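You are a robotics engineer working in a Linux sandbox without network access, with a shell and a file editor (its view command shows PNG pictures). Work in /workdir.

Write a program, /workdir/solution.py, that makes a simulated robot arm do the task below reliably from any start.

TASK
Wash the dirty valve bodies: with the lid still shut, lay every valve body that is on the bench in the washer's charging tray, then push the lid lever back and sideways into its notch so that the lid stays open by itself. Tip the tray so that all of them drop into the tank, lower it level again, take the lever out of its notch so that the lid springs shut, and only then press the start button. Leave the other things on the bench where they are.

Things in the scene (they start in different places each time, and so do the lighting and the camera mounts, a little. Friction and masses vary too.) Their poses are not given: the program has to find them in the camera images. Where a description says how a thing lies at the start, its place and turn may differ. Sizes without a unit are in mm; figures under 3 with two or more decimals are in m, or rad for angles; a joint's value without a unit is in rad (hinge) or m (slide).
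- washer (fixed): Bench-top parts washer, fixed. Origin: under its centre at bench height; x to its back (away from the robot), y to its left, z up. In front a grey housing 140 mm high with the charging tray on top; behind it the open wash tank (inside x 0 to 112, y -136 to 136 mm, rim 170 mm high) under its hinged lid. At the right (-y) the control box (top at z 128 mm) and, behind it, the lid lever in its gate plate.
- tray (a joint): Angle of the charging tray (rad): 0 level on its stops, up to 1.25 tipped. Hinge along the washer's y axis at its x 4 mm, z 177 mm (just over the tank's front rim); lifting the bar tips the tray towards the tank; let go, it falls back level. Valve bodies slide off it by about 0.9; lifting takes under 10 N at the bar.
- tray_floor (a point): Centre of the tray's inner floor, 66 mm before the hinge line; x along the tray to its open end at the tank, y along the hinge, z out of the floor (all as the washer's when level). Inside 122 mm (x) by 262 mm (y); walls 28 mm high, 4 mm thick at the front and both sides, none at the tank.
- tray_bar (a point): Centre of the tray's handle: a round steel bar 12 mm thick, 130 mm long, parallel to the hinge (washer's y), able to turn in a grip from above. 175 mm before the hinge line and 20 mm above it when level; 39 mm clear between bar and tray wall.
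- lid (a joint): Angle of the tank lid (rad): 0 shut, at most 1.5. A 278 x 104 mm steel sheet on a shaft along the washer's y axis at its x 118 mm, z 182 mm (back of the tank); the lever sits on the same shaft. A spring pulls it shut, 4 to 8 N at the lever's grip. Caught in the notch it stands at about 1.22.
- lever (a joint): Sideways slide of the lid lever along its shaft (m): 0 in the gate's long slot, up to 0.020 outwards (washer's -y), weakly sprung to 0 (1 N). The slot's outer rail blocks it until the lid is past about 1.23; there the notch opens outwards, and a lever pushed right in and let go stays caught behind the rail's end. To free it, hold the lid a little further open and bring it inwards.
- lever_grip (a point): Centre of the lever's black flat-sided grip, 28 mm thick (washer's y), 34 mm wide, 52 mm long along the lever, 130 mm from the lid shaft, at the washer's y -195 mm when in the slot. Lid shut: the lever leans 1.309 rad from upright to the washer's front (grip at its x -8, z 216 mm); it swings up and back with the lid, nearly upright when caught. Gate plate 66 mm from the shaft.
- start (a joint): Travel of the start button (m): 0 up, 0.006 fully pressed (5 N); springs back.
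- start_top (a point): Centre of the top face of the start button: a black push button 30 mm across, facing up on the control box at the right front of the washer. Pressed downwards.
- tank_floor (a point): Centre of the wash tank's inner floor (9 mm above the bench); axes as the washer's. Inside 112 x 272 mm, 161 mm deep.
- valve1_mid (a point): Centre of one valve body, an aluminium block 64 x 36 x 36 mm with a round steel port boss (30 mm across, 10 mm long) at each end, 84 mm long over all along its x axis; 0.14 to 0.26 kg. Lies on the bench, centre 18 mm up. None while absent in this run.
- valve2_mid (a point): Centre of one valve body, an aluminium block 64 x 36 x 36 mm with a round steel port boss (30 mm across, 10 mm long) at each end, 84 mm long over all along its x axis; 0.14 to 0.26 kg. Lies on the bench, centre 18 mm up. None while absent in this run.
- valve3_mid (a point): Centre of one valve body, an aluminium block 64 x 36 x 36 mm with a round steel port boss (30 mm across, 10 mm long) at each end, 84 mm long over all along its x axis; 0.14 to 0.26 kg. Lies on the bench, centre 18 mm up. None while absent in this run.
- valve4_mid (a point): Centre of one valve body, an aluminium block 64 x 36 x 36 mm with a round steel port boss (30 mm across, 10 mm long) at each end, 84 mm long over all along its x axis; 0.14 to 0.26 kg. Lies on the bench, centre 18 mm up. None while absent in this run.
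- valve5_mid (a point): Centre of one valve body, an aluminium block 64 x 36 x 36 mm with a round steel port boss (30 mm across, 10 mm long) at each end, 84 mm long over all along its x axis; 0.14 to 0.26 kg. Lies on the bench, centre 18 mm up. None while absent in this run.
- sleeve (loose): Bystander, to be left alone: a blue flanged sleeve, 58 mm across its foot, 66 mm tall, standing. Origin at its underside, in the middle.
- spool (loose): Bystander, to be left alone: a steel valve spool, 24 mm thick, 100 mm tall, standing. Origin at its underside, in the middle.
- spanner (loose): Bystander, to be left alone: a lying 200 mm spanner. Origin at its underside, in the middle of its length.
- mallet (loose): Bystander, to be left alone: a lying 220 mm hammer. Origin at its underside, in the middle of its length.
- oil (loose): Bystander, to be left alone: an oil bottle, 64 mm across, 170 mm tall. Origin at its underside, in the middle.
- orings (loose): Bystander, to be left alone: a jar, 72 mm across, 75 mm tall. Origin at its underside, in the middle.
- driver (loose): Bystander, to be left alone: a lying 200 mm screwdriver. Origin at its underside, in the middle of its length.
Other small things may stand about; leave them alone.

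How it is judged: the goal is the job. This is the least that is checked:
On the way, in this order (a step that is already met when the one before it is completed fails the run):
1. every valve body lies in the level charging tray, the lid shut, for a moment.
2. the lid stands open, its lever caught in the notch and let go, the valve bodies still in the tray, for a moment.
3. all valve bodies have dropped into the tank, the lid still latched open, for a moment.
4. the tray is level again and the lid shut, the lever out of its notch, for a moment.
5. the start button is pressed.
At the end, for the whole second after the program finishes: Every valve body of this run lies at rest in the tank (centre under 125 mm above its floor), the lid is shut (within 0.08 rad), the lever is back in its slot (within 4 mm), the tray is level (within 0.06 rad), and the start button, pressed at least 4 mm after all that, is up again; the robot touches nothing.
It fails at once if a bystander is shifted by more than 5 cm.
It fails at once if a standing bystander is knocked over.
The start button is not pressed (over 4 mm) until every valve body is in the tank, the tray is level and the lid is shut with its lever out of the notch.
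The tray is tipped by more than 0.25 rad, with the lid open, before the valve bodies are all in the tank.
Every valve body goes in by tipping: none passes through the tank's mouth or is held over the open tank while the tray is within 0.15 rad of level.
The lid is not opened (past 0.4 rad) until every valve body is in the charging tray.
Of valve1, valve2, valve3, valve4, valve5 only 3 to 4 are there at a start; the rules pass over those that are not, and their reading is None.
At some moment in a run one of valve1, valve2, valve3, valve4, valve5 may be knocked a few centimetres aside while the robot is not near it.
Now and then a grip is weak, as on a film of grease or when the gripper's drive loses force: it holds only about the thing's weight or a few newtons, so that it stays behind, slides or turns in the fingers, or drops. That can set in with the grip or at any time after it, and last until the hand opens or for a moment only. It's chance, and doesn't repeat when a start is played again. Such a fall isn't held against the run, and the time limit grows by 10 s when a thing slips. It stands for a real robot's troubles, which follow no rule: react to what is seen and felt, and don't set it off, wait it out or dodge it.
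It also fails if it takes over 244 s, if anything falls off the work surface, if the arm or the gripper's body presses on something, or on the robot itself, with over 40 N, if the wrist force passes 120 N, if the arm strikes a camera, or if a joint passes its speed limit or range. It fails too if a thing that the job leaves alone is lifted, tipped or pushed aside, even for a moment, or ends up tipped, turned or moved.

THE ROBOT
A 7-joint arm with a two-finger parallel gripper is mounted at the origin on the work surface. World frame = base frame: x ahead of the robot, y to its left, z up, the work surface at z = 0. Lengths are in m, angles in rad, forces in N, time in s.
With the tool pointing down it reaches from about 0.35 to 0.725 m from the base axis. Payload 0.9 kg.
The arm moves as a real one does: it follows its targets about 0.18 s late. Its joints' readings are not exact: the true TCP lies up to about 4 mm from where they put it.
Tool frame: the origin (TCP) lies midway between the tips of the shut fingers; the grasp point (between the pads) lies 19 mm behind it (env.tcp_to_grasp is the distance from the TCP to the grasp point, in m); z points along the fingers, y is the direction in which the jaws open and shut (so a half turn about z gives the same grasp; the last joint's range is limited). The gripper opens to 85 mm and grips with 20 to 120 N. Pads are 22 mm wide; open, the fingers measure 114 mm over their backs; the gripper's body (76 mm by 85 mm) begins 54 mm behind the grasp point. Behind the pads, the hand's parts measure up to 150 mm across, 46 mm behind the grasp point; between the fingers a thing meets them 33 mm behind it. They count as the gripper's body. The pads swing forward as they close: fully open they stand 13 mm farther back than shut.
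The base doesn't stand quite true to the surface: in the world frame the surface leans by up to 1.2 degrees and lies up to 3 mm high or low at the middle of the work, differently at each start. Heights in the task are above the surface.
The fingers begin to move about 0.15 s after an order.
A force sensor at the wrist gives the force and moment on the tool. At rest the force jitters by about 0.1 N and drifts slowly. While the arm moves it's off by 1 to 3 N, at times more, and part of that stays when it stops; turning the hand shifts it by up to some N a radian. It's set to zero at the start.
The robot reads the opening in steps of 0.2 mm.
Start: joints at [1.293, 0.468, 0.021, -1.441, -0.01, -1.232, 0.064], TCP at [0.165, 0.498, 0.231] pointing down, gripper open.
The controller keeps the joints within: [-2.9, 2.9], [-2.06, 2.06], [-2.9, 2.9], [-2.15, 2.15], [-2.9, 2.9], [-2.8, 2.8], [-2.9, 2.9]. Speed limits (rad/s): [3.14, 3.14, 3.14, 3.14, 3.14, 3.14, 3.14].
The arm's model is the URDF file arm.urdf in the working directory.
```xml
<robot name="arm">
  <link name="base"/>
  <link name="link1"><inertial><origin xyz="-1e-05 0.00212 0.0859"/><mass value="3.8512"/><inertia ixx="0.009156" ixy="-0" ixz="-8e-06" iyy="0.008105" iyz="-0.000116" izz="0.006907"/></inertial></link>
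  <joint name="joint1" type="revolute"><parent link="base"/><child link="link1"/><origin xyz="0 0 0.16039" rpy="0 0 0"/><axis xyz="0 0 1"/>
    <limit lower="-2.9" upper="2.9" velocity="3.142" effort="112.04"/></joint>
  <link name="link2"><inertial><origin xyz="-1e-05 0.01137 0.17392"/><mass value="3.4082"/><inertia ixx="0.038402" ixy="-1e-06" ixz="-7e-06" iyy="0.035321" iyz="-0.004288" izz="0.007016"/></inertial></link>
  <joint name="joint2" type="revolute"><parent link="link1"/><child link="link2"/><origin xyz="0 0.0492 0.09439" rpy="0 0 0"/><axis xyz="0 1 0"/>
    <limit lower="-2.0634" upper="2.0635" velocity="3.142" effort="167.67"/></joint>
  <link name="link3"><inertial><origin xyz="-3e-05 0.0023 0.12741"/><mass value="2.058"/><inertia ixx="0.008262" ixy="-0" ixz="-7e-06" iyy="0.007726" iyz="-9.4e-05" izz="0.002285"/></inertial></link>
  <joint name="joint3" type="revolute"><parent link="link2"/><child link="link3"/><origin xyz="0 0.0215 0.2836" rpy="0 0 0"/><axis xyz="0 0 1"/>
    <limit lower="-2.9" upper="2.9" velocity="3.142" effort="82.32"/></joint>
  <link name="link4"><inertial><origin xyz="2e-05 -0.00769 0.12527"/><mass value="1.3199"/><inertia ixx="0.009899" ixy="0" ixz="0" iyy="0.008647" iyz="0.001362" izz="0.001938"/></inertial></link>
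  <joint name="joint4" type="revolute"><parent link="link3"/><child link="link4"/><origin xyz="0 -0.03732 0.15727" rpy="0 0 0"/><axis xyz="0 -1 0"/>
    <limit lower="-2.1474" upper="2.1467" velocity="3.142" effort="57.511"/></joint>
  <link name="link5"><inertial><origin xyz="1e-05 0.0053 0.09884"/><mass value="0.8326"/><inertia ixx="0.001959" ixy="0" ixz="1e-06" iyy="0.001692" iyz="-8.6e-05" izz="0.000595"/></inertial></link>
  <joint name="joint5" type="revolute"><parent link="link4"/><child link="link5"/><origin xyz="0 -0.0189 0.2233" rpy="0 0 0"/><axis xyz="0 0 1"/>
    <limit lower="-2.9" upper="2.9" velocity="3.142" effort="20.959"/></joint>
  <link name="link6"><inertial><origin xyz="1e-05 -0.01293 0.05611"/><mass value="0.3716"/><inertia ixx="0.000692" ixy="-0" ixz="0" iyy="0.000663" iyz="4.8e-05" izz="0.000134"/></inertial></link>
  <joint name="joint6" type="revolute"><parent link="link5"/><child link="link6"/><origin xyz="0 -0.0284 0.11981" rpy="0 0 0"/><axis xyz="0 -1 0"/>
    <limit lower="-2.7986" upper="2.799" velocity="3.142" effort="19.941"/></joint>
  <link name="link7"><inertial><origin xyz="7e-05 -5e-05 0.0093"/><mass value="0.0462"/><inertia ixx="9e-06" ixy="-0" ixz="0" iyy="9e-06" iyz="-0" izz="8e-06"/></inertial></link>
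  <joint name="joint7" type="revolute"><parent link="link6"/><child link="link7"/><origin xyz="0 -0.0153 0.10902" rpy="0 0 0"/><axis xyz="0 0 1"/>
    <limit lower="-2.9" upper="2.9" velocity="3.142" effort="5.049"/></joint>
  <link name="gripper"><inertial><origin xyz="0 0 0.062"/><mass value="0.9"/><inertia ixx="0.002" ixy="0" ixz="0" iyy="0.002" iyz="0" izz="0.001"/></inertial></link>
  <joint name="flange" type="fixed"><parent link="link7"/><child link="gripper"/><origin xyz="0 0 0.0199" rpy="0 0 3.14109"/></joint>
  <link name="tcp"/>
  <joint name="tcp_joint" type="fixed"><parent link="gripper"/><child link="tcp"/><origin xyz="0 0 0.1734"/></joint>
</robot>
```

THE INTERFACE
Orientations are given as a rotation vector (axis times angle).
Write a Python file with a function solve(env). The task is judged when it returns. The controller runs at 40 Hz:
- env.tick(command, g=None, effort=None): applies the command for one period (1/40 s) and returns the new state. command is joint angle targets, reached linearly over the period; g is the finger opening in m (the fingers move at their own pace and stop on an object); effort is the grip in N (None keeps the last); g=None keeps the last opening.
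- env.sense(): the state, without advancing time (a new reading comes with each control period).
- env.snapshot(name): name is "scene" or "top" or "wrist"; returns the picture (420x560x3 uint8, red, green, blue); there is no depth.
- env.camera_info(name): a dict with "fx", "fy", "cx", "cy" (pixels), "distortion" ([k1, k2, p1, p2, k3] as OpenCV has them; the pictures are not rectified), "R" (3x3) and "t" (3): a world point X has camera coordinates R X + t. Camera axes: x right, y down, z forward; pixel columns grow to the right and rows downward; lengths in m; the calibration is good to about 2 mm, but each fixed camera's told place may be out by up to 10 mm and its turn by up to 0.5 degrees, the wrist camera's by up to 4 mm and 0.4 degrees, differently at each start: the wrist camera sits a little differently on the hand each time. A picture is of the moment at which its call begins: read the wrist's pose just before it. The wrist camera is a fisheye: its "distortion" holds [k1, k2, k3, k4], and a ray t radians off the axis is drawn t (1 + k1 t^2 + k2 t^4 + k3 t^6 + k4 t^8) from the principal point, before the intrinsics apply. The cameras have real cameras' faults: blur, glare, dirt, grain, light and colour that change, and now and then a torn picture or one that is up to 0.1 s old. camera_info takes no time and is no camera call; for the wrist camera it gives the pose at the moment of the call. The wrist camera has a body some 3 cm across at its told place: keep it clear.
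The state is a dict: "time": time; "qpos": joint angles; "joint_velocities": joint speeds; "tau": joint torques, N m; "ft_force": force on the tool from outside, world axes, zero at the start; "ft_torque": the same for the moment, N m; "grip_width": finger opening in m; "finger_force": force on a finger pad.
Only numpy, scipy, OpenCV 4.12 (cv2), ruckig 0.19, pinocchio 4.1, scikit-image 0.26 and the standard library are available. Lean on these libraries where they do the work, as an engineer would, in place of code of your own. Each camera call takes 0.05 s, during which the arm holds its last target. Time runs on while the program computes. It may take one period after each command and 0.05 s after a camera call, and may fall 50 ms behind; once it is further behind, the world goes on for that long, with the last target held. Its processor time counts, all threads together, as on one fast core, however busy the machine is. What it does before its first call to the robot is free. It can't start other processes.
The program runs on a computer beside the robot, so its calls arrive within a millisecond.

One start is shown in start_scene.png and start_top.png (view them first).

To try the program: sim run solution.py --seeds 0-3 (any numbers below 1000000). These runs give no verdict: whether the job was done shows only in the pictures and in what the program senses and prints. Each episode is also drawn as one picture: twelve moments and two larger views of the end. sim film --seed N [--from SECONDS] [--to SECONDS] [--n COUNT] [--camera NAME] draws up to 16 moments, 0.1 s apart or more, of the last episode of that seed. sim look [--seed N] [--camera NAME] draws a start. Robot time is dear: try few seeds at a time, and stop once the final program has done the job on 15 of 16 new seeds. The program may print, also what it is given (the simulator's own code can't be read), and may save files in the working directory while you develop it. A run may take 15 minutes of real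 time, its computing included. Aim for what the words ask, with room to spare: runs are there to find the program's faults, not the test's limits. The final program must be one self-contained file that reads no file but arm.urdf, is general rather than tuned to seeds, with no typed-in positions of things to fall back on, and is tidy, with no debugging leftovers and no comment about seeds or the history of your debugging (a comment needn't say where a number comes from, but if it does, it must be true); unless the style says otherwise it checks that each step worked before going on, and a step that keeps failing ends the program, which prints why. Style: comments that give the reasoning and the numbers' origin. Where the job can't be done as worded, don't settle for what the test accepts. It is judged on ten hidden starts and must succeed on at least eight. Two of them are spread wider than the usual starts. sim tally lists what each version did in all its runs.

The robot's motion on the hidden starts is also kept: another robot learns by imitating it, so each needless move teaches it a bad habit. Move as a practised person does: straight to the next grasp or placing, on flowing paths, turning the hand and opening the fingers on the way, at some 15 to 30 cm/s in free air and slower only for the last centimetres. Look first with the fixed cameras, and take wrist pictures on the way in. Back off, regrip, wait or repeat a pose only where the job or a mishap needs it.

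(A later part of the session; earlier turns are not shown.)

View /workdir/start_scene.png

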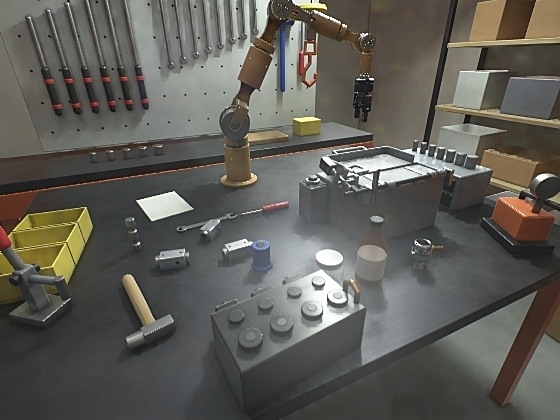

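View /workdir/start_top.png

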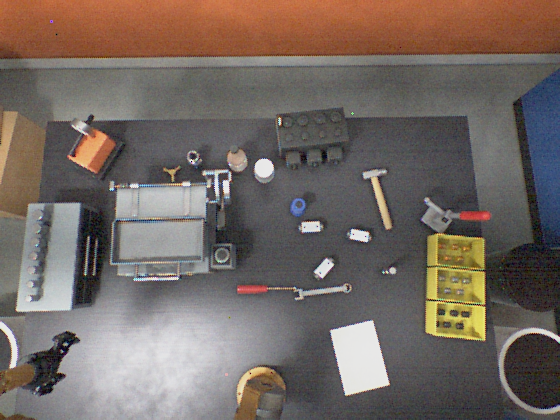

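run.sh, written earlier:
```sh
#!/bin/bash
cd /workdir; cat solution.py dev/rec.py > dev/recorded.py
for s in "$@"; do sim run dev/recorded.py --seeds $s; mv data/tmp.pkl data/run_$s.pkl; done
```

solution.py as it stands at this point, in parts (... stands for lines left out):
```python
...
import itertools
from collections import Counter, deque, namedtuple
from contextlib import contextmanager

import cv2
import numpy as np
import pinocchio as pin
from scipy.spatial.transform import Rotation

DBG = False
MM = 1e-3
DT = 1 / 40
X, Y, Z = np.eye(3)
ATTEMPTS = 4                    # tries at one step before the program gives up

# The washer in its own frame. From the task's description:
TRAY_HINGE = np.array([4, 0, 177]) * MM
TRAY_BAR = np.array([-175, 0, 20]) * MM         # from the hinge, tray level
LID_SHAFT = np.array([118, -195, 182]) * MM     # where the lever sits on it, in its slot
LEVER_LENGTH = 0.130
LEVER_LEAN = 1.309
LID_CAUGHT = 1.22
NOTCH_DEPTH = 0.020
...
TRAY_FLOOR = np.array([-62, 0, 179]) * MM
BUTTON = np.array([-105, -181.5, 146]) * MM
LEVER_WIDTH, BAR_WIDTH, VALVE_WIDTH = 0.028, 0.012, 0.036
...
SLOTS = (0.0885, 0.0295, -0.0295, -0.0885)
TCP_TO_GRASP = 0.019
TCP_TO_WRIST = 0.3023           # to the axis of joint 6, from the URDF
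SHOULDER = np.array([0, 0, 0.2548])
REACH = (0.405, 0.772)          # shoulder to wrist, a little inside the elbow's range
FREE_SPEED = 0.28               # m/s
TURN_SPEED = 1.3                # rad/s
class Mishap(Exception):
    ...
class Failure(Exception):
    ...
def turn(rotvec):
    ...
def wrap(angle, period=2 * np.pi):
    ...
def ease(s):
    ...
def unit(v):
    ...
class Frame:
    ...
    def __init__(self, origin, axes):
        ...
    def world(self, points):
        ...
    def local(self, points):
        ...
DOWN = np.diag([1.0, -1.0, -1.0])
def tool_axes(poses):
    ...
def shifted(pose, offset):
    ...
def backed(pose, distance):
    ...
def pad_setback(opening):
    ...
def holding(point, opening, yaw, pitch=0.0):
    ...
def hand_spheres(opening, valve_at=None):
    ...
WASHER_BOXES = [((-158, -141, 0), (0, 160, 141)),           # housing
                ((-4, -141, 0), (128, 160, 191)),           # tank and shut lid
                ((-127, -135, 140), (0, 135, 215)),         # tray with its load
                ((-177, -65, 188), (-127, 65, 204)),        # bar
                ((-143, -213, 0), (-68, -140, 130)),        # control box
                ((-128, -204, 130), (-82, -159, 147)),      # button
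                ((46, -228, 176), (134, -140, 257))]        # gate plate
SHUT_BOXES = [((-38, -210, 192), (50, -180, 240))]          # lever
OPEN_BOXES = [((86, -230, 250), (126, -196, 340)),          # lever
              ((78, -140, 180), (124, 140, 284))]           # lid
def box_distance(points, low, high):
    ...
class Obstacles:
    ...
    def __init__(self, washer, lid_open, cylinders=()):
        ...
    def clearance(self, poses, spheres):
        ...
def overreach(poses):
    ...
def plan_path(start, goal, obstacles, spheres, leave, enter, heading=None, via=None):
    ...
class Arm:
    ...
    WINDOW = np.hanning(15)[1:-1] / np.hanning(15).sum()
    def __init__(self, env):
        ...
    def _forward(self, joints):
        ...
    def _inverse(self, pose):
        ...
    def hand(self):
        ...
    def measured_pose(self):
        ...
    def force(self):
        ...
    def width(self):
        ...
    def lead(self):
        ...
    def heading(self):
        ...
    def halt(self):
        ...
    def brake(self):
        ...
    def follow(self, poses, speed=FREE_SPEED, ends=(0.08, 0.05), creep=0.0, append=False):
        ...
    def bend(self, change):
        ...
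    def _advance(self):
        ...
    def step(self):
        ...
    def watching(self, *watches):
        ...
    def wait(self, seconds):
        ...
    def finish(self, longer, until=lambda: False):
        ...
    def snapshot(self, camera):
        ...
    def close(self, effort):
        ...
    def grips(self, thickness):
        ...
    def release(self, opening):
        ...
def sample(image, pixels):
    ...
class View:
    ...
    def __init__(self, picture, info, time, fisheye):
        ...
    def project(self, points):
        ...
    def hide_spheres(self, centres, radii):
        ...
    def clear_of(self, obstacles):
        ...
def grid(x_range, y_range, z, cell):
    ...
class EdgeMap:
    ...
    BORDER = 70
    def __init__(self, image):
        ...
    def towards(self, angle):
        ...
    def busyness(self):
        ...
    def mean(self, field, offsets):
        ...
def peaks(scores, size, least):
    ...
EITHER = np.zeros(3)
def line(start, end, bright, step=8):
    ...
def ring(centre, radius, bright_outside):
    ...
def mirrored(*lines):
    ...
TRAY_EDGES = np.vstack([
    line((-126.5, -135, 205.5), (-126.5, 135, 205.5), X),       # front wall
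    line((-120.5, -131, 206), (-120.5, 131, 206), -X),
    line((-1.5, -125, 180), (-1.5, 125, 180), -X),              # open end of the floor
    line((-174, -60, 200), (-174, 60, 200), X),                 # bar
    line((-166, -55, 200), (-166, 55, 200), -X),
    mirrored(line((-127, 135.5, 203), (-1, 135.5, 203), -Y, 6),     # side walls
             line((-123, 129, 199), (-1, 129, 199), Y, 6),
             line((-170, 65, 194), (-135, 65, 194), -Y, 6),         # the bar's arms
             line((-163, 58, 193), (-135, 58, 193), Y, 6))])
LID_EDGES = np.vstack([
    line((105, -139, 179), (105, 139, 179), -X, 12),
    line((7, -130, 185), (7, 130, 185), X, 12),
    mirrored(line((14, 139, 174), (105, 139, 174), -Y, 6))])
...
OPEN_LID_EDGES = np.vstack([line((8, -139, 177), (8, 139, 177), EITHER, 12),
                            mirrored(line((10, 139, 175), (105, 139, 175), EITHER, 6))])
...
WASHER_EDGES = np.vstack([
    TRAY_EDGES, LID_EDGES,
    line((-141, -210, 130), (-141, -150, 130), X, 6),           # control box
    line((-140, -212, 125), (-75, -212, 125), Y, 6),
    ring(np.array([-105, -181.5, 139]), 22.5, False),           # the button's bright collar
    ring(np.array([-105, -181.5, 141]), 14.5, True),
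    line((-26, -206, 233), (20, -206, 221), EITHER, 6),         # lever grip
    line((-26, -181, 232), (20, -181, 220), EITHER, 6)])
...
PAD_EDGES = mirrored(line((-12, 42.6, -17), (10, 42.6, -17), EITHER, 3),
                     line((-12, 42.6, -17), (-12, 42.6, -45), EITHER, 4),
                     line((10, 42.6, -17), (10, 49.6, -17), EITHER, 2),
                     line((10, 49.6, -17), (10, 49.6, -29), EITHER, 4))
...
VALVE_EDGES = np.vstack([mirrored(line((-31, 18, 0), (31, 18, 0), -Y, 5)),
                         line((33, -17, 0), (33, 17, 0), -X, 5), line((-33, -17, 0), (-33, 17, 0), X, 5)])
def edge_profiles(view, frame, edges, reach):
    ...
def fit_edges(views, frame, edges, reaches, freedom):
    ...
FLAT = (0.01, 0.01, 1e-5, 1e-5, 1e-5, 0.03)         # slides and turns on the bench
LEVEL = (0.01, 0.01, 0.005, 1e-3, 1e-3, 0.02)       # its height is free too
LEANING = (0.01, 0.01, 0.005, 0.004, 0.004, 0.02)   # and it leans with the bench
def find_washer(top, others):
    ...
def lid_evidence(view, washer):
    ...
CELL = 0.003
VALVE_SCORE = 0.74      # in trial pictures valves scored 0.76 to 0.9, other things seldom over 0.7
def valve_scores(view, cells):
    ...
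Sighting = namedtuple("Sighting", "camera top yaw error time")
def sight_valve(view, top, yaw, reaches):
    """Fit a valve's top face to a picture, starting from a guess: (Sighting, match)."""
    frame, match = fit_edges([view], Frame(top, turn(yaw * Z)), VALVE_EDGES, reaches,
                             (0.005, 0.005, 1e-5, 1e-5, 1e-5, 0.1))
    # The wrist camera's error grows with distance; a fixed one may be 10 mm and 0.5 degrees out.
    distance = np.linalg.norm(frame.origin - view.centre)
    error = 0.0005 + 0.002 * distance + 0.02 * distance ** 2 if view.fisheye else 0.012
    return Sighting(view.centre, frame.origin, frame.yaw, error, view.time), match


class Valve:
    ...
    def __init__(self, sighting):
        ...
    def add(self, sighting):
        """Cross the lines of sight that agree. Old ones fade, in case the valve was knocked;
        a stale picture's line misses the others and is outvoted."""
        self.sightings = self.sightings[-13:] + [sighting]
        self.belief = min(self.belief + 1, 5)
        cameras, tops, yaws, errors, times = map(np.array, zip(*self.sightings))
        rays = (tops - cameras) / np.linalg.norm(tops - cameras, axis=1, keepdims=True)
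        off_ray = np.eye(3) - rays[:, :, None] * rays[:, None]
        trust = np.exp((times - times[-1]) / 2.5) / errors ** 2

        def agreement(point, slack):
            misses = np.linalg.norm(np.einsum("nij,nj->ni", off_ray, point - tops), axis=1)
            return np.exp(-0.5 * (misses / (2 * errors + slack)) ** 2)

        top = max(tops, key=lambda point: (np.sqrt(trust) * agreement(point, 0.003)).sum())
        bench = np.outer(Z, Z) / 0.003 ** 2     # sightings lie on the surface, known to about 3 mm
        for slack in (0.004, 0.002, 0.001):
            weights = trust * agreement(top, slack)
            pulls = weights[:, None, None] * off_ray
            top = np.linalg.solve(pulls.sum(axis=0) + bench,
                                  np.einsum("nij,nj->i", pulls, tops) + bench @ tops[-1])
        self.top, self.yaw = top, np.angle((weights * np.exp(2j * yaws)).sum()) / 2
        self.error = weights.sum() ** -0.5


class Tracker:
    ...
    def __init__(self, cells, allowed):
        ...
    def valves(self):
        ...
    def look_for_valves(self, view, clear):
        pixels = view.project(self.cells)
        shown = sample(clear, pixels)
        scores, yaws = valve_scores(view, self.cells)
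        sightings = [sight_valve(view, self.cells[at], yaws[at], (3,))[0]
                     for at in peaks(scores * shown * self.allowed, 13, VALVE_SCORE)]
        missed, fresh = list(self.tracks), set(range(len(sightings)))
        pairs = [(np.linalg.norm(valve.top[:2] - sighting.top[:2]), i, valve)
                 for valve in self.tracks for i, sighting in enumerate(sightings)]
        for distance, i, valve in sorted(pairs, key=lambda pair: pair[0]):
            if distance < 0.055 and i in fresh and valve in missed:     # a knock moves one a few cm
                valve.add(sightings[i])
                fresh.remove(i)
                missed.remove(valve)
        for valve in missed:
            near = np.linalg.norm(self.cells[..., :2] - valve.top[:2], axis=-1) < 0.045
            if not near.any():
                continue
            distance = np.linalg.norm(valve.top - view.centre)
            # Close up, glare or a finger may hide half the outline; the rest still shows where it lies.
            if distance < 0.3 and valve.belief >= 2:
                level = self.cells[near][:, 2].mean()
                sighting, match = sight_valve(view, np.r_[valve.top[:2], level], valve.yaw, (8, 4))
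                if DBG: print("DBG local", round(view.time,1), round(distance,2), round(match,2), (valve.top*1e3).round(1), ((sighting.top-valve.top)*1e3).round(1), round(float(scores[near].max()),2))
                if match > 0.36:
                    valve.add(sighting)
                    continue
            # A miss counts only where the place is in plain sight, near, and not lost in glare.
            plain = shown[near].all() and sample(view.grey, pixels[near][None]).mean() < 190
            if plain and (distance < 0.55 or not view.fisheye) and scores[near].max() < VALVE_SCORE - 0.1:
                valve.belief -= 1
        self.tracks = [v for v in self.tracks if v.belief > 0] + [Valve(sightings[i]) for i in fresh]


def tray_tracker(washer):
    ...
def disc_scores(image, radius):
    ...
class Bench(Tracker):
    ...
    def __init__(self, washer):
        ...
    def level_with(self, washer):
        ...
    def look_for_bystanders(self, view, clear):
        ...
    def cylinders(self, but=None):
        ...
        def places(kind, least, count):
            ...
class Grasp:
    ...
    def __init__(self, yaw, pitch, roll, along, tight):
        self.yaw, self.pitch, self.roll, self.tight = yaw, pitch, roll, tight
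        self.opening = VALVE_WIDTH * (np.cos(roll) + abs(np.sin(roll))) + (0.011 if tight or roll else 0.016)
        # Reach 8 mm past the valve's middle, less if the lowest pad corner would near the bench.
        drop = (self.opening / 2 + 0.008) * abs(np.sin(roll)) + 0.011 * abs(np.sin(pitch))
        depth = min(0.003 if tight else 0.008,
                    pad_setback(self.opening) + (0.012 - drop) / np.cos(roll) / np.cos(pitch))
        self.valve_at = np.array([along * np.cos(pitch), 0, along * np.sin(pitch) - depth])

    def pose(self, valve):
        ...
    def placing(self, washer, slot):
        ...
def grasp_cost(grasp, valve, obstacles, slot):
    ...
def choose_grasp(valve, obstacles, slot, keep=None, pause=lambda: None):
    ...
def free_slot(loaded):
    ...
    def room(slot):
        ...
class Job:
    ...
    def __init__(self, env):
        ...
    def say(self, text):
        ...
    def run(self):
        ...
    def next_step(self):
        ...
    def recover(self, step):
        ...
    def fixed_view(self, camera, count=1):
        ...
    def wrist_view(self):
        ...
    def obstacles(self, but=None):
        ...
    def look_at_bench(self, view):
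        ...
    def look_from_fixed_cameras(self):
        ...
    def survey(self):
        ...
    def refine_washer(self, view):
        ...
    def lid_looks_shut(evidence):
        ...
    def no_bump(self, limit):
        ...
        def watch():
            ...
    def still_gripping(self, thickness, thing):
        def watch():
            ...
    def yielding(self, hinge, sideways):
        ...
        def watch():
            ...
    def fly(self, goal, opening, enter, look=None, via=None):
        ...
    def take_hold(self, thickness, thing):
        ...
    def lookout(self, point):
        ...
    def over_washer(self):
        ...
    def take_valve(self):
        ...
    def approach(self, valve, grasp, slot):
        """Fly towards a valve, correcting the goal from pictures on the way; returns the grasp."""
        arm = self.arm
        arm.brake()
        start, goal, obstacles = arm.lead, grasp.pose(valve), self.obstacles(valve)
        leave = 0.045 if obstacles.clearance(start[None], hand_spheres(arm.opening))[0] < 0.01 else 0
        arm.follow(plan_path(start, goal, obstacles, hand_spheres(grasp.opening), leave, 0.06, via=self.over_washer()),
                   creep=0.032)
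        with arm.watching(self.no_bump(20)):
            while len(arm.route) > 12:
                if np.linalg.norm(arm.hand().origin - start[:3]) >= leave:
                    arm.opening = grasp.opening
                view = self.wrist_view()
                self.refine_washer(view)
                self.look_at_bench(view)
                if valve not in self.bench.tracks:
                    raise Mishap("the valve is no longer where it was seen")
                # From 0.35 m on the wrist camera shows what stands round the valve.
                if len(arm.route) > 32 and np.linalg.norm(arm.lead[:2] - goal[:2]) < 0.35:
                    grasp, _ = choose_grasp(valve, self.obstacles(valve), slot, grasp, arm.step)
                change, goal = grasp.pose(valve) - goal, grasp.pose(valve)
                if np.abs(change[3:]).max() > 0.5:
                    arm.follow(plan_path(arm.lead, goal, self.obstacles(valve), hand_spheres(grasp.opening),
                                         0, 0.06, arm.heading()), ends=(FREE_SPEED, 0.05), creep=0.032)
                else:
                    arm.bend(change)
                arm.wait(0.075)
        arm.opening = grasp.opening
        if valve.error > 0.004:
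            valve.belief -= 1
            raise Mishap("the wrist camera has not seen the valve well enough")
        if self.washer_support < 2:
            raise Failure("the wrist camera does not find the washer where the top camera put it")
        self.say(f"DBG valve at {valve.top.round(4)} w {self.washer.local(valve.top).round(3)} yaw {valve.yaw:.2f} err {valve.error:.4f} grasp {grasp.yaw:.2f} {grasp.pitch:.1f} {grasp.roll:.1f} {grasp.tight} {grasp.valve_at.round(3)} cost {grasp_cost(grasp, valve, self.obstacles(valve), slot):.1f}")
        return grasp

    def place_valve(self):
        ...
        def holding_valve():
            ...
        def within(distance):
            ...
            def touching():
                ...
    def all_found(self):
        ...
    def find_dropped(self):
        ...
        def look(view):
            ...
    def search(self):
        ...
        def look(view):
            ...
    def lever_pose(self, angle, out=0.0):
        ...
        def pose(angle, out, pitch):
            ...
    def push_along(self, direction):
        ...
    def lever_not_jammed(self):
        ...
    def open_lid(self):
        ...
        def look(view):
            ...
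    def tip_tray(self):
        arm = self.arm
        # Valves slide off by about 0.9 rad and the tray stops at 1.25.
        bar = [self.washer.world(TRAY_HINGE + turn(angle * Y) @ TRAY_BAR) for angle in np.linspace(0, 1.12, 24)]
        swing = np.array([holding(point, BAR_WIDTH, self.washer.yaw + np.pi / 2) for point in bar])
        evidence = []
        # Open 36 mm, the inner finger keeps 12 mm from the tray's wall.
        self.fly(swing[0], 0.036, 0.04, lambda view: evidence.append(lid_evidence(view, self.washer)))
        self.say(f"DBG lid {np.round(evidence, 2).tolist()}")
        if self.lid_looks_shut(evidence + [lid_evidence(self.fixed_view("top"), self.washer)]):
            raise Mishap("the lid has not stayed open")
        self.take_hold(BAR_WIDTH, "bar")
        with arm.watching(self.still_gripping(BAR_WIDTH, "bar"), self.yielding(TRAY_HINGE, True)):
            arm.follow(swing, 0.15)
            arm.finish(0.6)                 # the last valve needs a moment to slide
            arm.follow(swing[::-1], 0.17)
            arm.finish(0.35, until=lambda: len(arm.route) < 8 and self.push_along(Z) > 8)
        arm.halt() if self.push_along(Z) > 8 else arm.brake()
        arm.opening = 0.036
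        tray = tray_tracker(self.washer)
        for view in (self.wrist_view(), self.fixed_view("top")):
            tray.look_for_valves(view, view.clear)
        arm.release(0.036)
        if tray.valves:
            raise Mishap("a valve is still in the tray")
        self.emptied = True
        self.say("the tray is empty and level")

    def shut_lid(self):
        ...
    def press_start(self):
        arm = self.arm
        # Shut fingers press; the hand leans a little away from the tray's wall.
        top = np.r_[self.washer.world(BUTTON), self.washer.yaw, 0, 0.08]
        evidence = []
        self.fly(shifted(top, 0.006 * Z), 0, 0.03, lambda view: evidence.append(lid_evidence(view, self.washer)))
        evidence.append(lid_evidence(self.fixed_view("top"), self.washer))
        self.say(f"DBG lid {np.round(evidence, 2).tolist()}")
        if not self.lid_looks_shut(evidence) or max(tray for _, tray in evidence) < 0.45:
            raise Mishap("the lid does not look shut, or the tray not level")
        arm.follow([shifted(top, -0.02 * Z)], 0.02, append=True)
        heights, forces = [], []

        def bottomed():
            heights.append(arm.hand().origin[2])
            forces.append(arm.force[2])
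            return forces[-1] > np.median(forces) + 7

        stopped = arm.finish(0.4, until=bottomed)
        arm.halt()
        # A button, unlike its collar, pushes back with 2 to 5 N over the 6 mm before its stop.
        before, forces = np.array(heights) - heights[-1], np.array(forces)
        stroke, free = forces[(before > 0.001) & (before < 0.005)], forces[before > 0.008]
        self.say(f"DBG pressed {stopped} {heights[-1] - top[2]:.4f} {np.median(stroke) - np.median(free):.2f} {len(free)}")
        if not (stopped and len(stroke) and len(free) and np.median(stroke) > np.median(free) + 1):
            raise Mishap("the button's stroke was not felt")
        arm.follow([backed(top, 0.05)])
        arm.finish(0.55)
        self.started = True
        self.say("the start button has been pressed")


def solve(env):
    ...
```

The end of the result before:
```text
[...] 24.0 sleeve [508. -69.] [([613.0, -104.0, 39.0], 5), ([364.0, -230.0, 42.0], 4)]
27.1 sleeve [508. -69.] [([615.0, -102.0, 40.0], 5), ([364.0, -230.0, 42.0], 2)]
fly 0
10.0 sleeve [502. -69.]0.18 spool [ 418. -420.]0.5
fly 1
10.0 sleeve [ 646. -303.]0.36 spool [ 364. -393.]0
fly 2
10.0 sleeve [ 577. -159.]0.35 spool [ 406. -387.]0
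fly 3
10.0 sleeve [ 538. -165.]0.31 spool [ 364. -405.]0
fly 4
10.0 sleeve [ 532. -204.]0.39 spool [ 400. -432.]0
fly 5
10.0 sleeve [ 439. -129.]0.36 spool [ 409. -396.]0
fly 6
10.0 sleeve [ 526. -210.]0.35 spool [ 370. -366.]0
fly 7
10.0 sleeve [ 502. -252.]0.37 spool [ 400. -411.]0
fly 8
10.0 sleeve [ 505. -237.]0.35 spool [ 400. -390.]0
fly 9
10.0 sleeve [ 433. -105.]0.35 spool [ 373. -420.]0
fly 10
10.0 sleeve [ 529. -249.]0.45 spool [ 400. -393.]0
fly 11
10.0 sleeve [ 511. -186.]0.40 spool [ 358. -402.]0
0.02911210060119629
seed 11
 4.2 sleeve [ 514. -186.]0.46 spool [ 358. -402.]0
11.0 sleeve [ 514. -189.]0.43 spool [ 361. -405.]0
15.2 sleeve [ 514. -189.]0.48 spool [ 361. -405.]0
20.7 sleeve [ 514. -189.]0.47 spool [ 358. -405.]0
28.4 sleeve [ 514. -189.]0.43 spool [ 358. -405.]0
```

```bash
cd /workdir; cp dev/ed.py dev/e.py; cat >> dev/e.py <<'PY'
between("    # The wrist camera's error grows","    return Sighting(",'''    # The wrist camera's error grows with distance, and when a bright flank shows beside the top.
    # A fixed camera may be 10 mm and 0.5 degrees out.
    sight = frame.local(view.centre)
    error = 0.0005 + 0.015 * sight @ sight + 0.007 * abs(unit(sight)[1]) if view.fisheye else 0.012
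''')
rep("(times - times[-1]) / 2.5","(times - times[-1]) / 1.5")
rep("0.011 if tight or roll else 0.016","0.011 if tight else 0.014 if roll else 0.02")
rep("if valve.error > 0.004:","if valve.error > 0.006:")
rep('''                if DBG: print("DBG local", round(view.time,1), round(distance,2), round(match,2), (valve.top*1e3).round(1), ((sighting.top-valve.top)*1e3).round(1), round(float(scores[near].max()),2))\n''',"")
rep("DBG = False\n","")
rep('''        self.say(f"DBG lid {np.round(evidence, 2).tolist()}")
        if self.lid''','''        self.say(f"DBG lid {np.average(np.transpose(evidence)[0], weights=np.transpose(evidence)[1] ** 4):.2f}")
        if self.lid''')
rep('''{np.round(evidence, 2).tolist()}''','''{np.average(np.transpose(evidence)[0], weights=np.transpose(evidence)[1] ** 4):.2f} {np.max(evidence, axis=0)[1]:.2f}''')
open('solution.py','w').write(s)
PY
python dev/e.py; python - <<'E'
s=open('/workdir/dev/rec.py').read()
s=s.replace("    j=jobs[0]\n","    j=jobs[0]\n    for c in ('top','top','top','scene'): r.camera_info(c); r.snapshot(c)\n")
open('/workdir/dev/rec.py','w').write(s)
E
dev/run.sh 0 1 2 5 6 | grep -v "lies in\|drawn\|^1 run\|printed"
```

```text
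seed 0: ran (60.29 s, 0.64 s of it while the program computed)
  peaks (forces smoothed over 0.04 s; joint_speed as a share of its limit): {'wrist_N': 26.03, 'joint_speed': 0.68}
       4.9 s  DBG valve at [ 0.5536 -0.1758  0.0404] w [ 0.072 -0.463  0.035] yaw -0.11 err 0.0009 grasp -0.11 0.0 0.0 0 [ 0.     0.    -0.008] cost 0.0
       9.8 s  DBG touch True -0.0011
      13.4 s  DBG valve at [ 0.3642 -0.2296  0.0418] w [-0.112 -0.533  0.035] yaw 1.10 err 0.0010 grasp 1.14 0.0 0.0 0 [ 0.     0.    -0.008] cost 0.0
      18.1 s  DBG touch True 0.0009
      21.0 s  DBG valve at [0.4543 0.0102 0.044 ] w [-0.044 -0.286  0.036] yaw 0.91 err 0.0011 grasp 0.90 0.2 0.0 0 [ 0.     0.    -0.008] cost 0.0
      22.5 s  place_valve: the valve slipped out of the fingers
      25.0 s  DBG valve at [0.4507 0.0103 0.0437] w [-0.048 -0.287  0.036] yaw 0.89 err 0.0009 grasp 0.89 0.2 0.0 0 [ 0.     0.    -0.008] cost 0.0
      29.2 s  DBG touch True -0.0010
      32.4 s  DBG valve at [ 0.616  -0.1021  0.0406] w [ 0.127 -0.384  0.036] yaw -1.07 err 0.0016 grasp -1.07 -0.2 0.1 0 [-0.011  0.    -0.006] cost 0.0
      36.8 s  DBG touch True -0.0008
      42.2 s  DBG caught True [ 0.12   -0.2162  0.3167]
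      42.4 s  the lever is caught in the notch
      44.5 s  DBG lid 0.09
      49.5 s  the tray is empty and level
      55.2 s  the lever is out of the notch
      56.5 s  DBG lid 0.29 0.54
      57.5 s  DBG pressed True -0.0055 3.04 24
      58.7 s  the start button has been pressed
seed 1: ran (60.63 s, 0.21 s of it while the program computed)
  peaks (forces smoothed over 0.04 s; joint_speed as a share of its limit): {'wrist_N': 24.9, 'joint_speed': 0.57}
       4.8 s  DBG valve at [ 0.5613 -0.2014  0.0374] w [ 0.026 -0.564  0.033] yaw -0.82 err 0.0011 grasp -0.82 0.0 0.0 0 [ 0.     0.    -0.008] cost 0.0
      10.1 s  DBG touch True -0.0043
      14.3 s  DBG valve at [ 0.5179 -0.3191  0.0415] w [-0.028 -0.677  0.035] yaw -0.85 err 0.0010 grasp -0.85 0.0 0.0 0 [ 0.     0.    -0.008] cost 0.0
      19.4 s  DBG touch True -0.0012
      23.8 s  DBG valve at [ 0.3918 -0.4836  0.0441] w [-0.17  -0.829  0.033] yaw -0.48 err 0.0010 grasp -0.48 0.0 0.0 0 [ 0.     0.    -0.008] cost 0.0
      29.3 s  DBG touch True -0.0010
      32.7 s  DBG valve at [ 0.3915 -0.2622  0.0458] w [-0.149 -0.608  0.035] yaw -1.52 err 0.0012 grasp 1.58 0.0 0.0 0 [ 0.     0.    -0.008] cost 0.0
      37.2 s  DBG touch True 0.0013
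      42.5 s  DBG caught True [ 0.1152 -0.2165  0.3173]
      42.6 s  the lever is caught in the notch
      44.8 s  DBG lid -0.06
      49.8 s  the tray is empty and level
      55.4 s  the lever is out of the notch
      56.7 s  DBG lid 0.24 0.62
      57.9 s  DBG pressed True -0.0067 3.35 27
      59.0 s  the start button has been pressed
seed 2: ran (58.84 s, 0.59 s of it while the program computed)
  peaks (forces smoothed over 0.04 s; joint_speed as a share of its limit): {'wrist_N': 23.98, 'joint_speed': 0.63}
       5.3 s  DBG valve at [ 0.6584 -0.2767  0.0372] w [ 0.13  -0.478  0.035] yaw 0.75 err 0.0009 grasp 0.73 0.0 0.0 0 [ 0.     0.    -0.008] cost 0.0
      10.3 s  DBG touch True 0.0001
      13.8 s  DBG valve at [ 0.6883 -0.1323  0.0389] w [ 0.148 -0.331  0.036] yaw -0.88 err 0.0013 grasp -0.87 0.0 0.1 0 [ 0.     0.    -0.008] cost 0.0
      18.5 s  DBG touch True 0.0019
      22.2 s  DBG valve at [ 0.487  -0.3901  0.0356] w [-0.032 -0.604  0.035] yaw -1.13 err 0.0010 grasp -1.10 0.0 0.0 0 [ 0.     0.    -0.008] cost 0.0
      27.0 s  DBG touch True 0.0000
      30.5 s  DBG valve at [ 0.5622 -0.0467  0.0408] w [ 0.015 -0.256  0.037] yaw 0.61 err 0.0008 grasp -2.50 -0.2 0.0 0 [ 0.     0.    -0.008] cost 0.0
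      35.4 s  DBG touch True 0.0007
      40.8 s  DBG caught True [ 0.1166 -0.2157  0.3155]
      40.9 s  the lever is caught in the notch
      43.1 s  DBG lid -0.21
      48.1 s  the tray is empty and level
      53.7 s  the lever is out of the notch
      55.0 s  DBG lid 0.35 0.68
      56.1 s  DBG pressed True -0.0057 4.19 24
      57.3 s  the start button has been pressed
seed 5: ran (58.18 s, 0.38 s of it while the program computed)
  peaks (forces smoothed over 0.04 s; joint_speed as a share of its limit): {'wrist_N': 28.65, 'joint_speed': 0.62}
       5.5 s  DBG valve at [ 0.4866 -0.3952  0.0352] w [-0.03  -0.666  0.034] yaw 0.24 err 0.0008 grasp 0.30 0.0 0.0 0 [ 0.     0.    -0.008] cost 0.0
      11.1 s  DBG touch True 0.0015
      14.5 s  DBG valve at [ 0.5494 -0.1669  0.037 ] w [ 0.023 -0.435  0.034] yaw -1.42 err 0.0009 grasp -1.42 0.0 0.0 0 [ 0.     0.    -0.008] cost 0.0
      19.1 s  DBG touch True -0.0008
      22.7 s  DBG valve at [ 0.6048 -0.3113  0.036 ] w [ 0.084 -0.577  0.035] yaw 1.32 err 0.0009 grasp 1.40 0.0 0.0 0 [ 0.     0.    -0.008] cost 0.0
      27.6 s  DBG touch True 0.0001
      30.5 s  DBG valve at [ 0.4091 -0.2089  0.0396] w [-0.115 -0.483  0.036] yaw -0.53 err 0.0011 grasp -0.51 0.0 0.0 1 [-0.011  0.    -0.003] cost 0.0
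      34.7 s  DBG touch True 0.0016
      40.0 s  DBG caught True [ 0.1162 -0.2153  0.3175]
      40.2 s  the lever is caught in the notch
      42.4 s  DBG lid -0.09
      47.3 s  the tray is empty and level
      53.0 s  the lever is out of the notch
      54.3 s  DBG lid 0.41 0.69
      55.4 s  DBG pressed True -0.0063 2.93 26
      56.6 s  the start button has been pressed
seed 6: ran (50.53 s, 0.72 s of it while the program computed)
  peaks (forces smoothed over 0.04 s; joint_speed as a share of its limit): {'wrist_N': 23.13, 'joint_speed': 0.61}
       5.3 s  DBG valve at [ 0.5396 -0.1006  0.0403] w [ 0.01  -0.348  0.034] yaw -1.26 err 0.0008 grasp -1.25 0.0 0.0 0 [ 0.     0.    -0.008] cost 0.0
      10.0 s  DBG touch True -0.0016
      13.6 s  DBG valve at [ 0.6488 -0.2202  0.0386] w [ 0.122 -0.466  0.034] yaw -0.35 err 0.0009 grasp -0.35 0.0 0.0 0 [ 0.     0.    -0.008] cost 0.0
      18.5 s  DBG touch True -0.0010
      22.2 s  DBG valve at [ 0.6137 -0.008   0.0395] w [ 0.082 -0.254  0.035] yaw -0.52 err 0.0012 grasp -0.52 -0.4 0.1 0 [ 0.     0.    -0.008] cost 0.0
      26.8 s  DBG touch True -0.0004
      32.4 s  DBG caught True [ 0.1162 -0.2162  0.3179]
      32.6 s  the lever is caught in the notch
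      34.8 s  DBG lid -0.12
      39.7 s  the tray is empty and level
      45.4 s  the lever is out of the notch
      46.7 s  DBG lid 0.40 0.68
      47.8 s  DBG pressed True -0.0048 3.75 23
      48.9 s  the start button has been pressed
```

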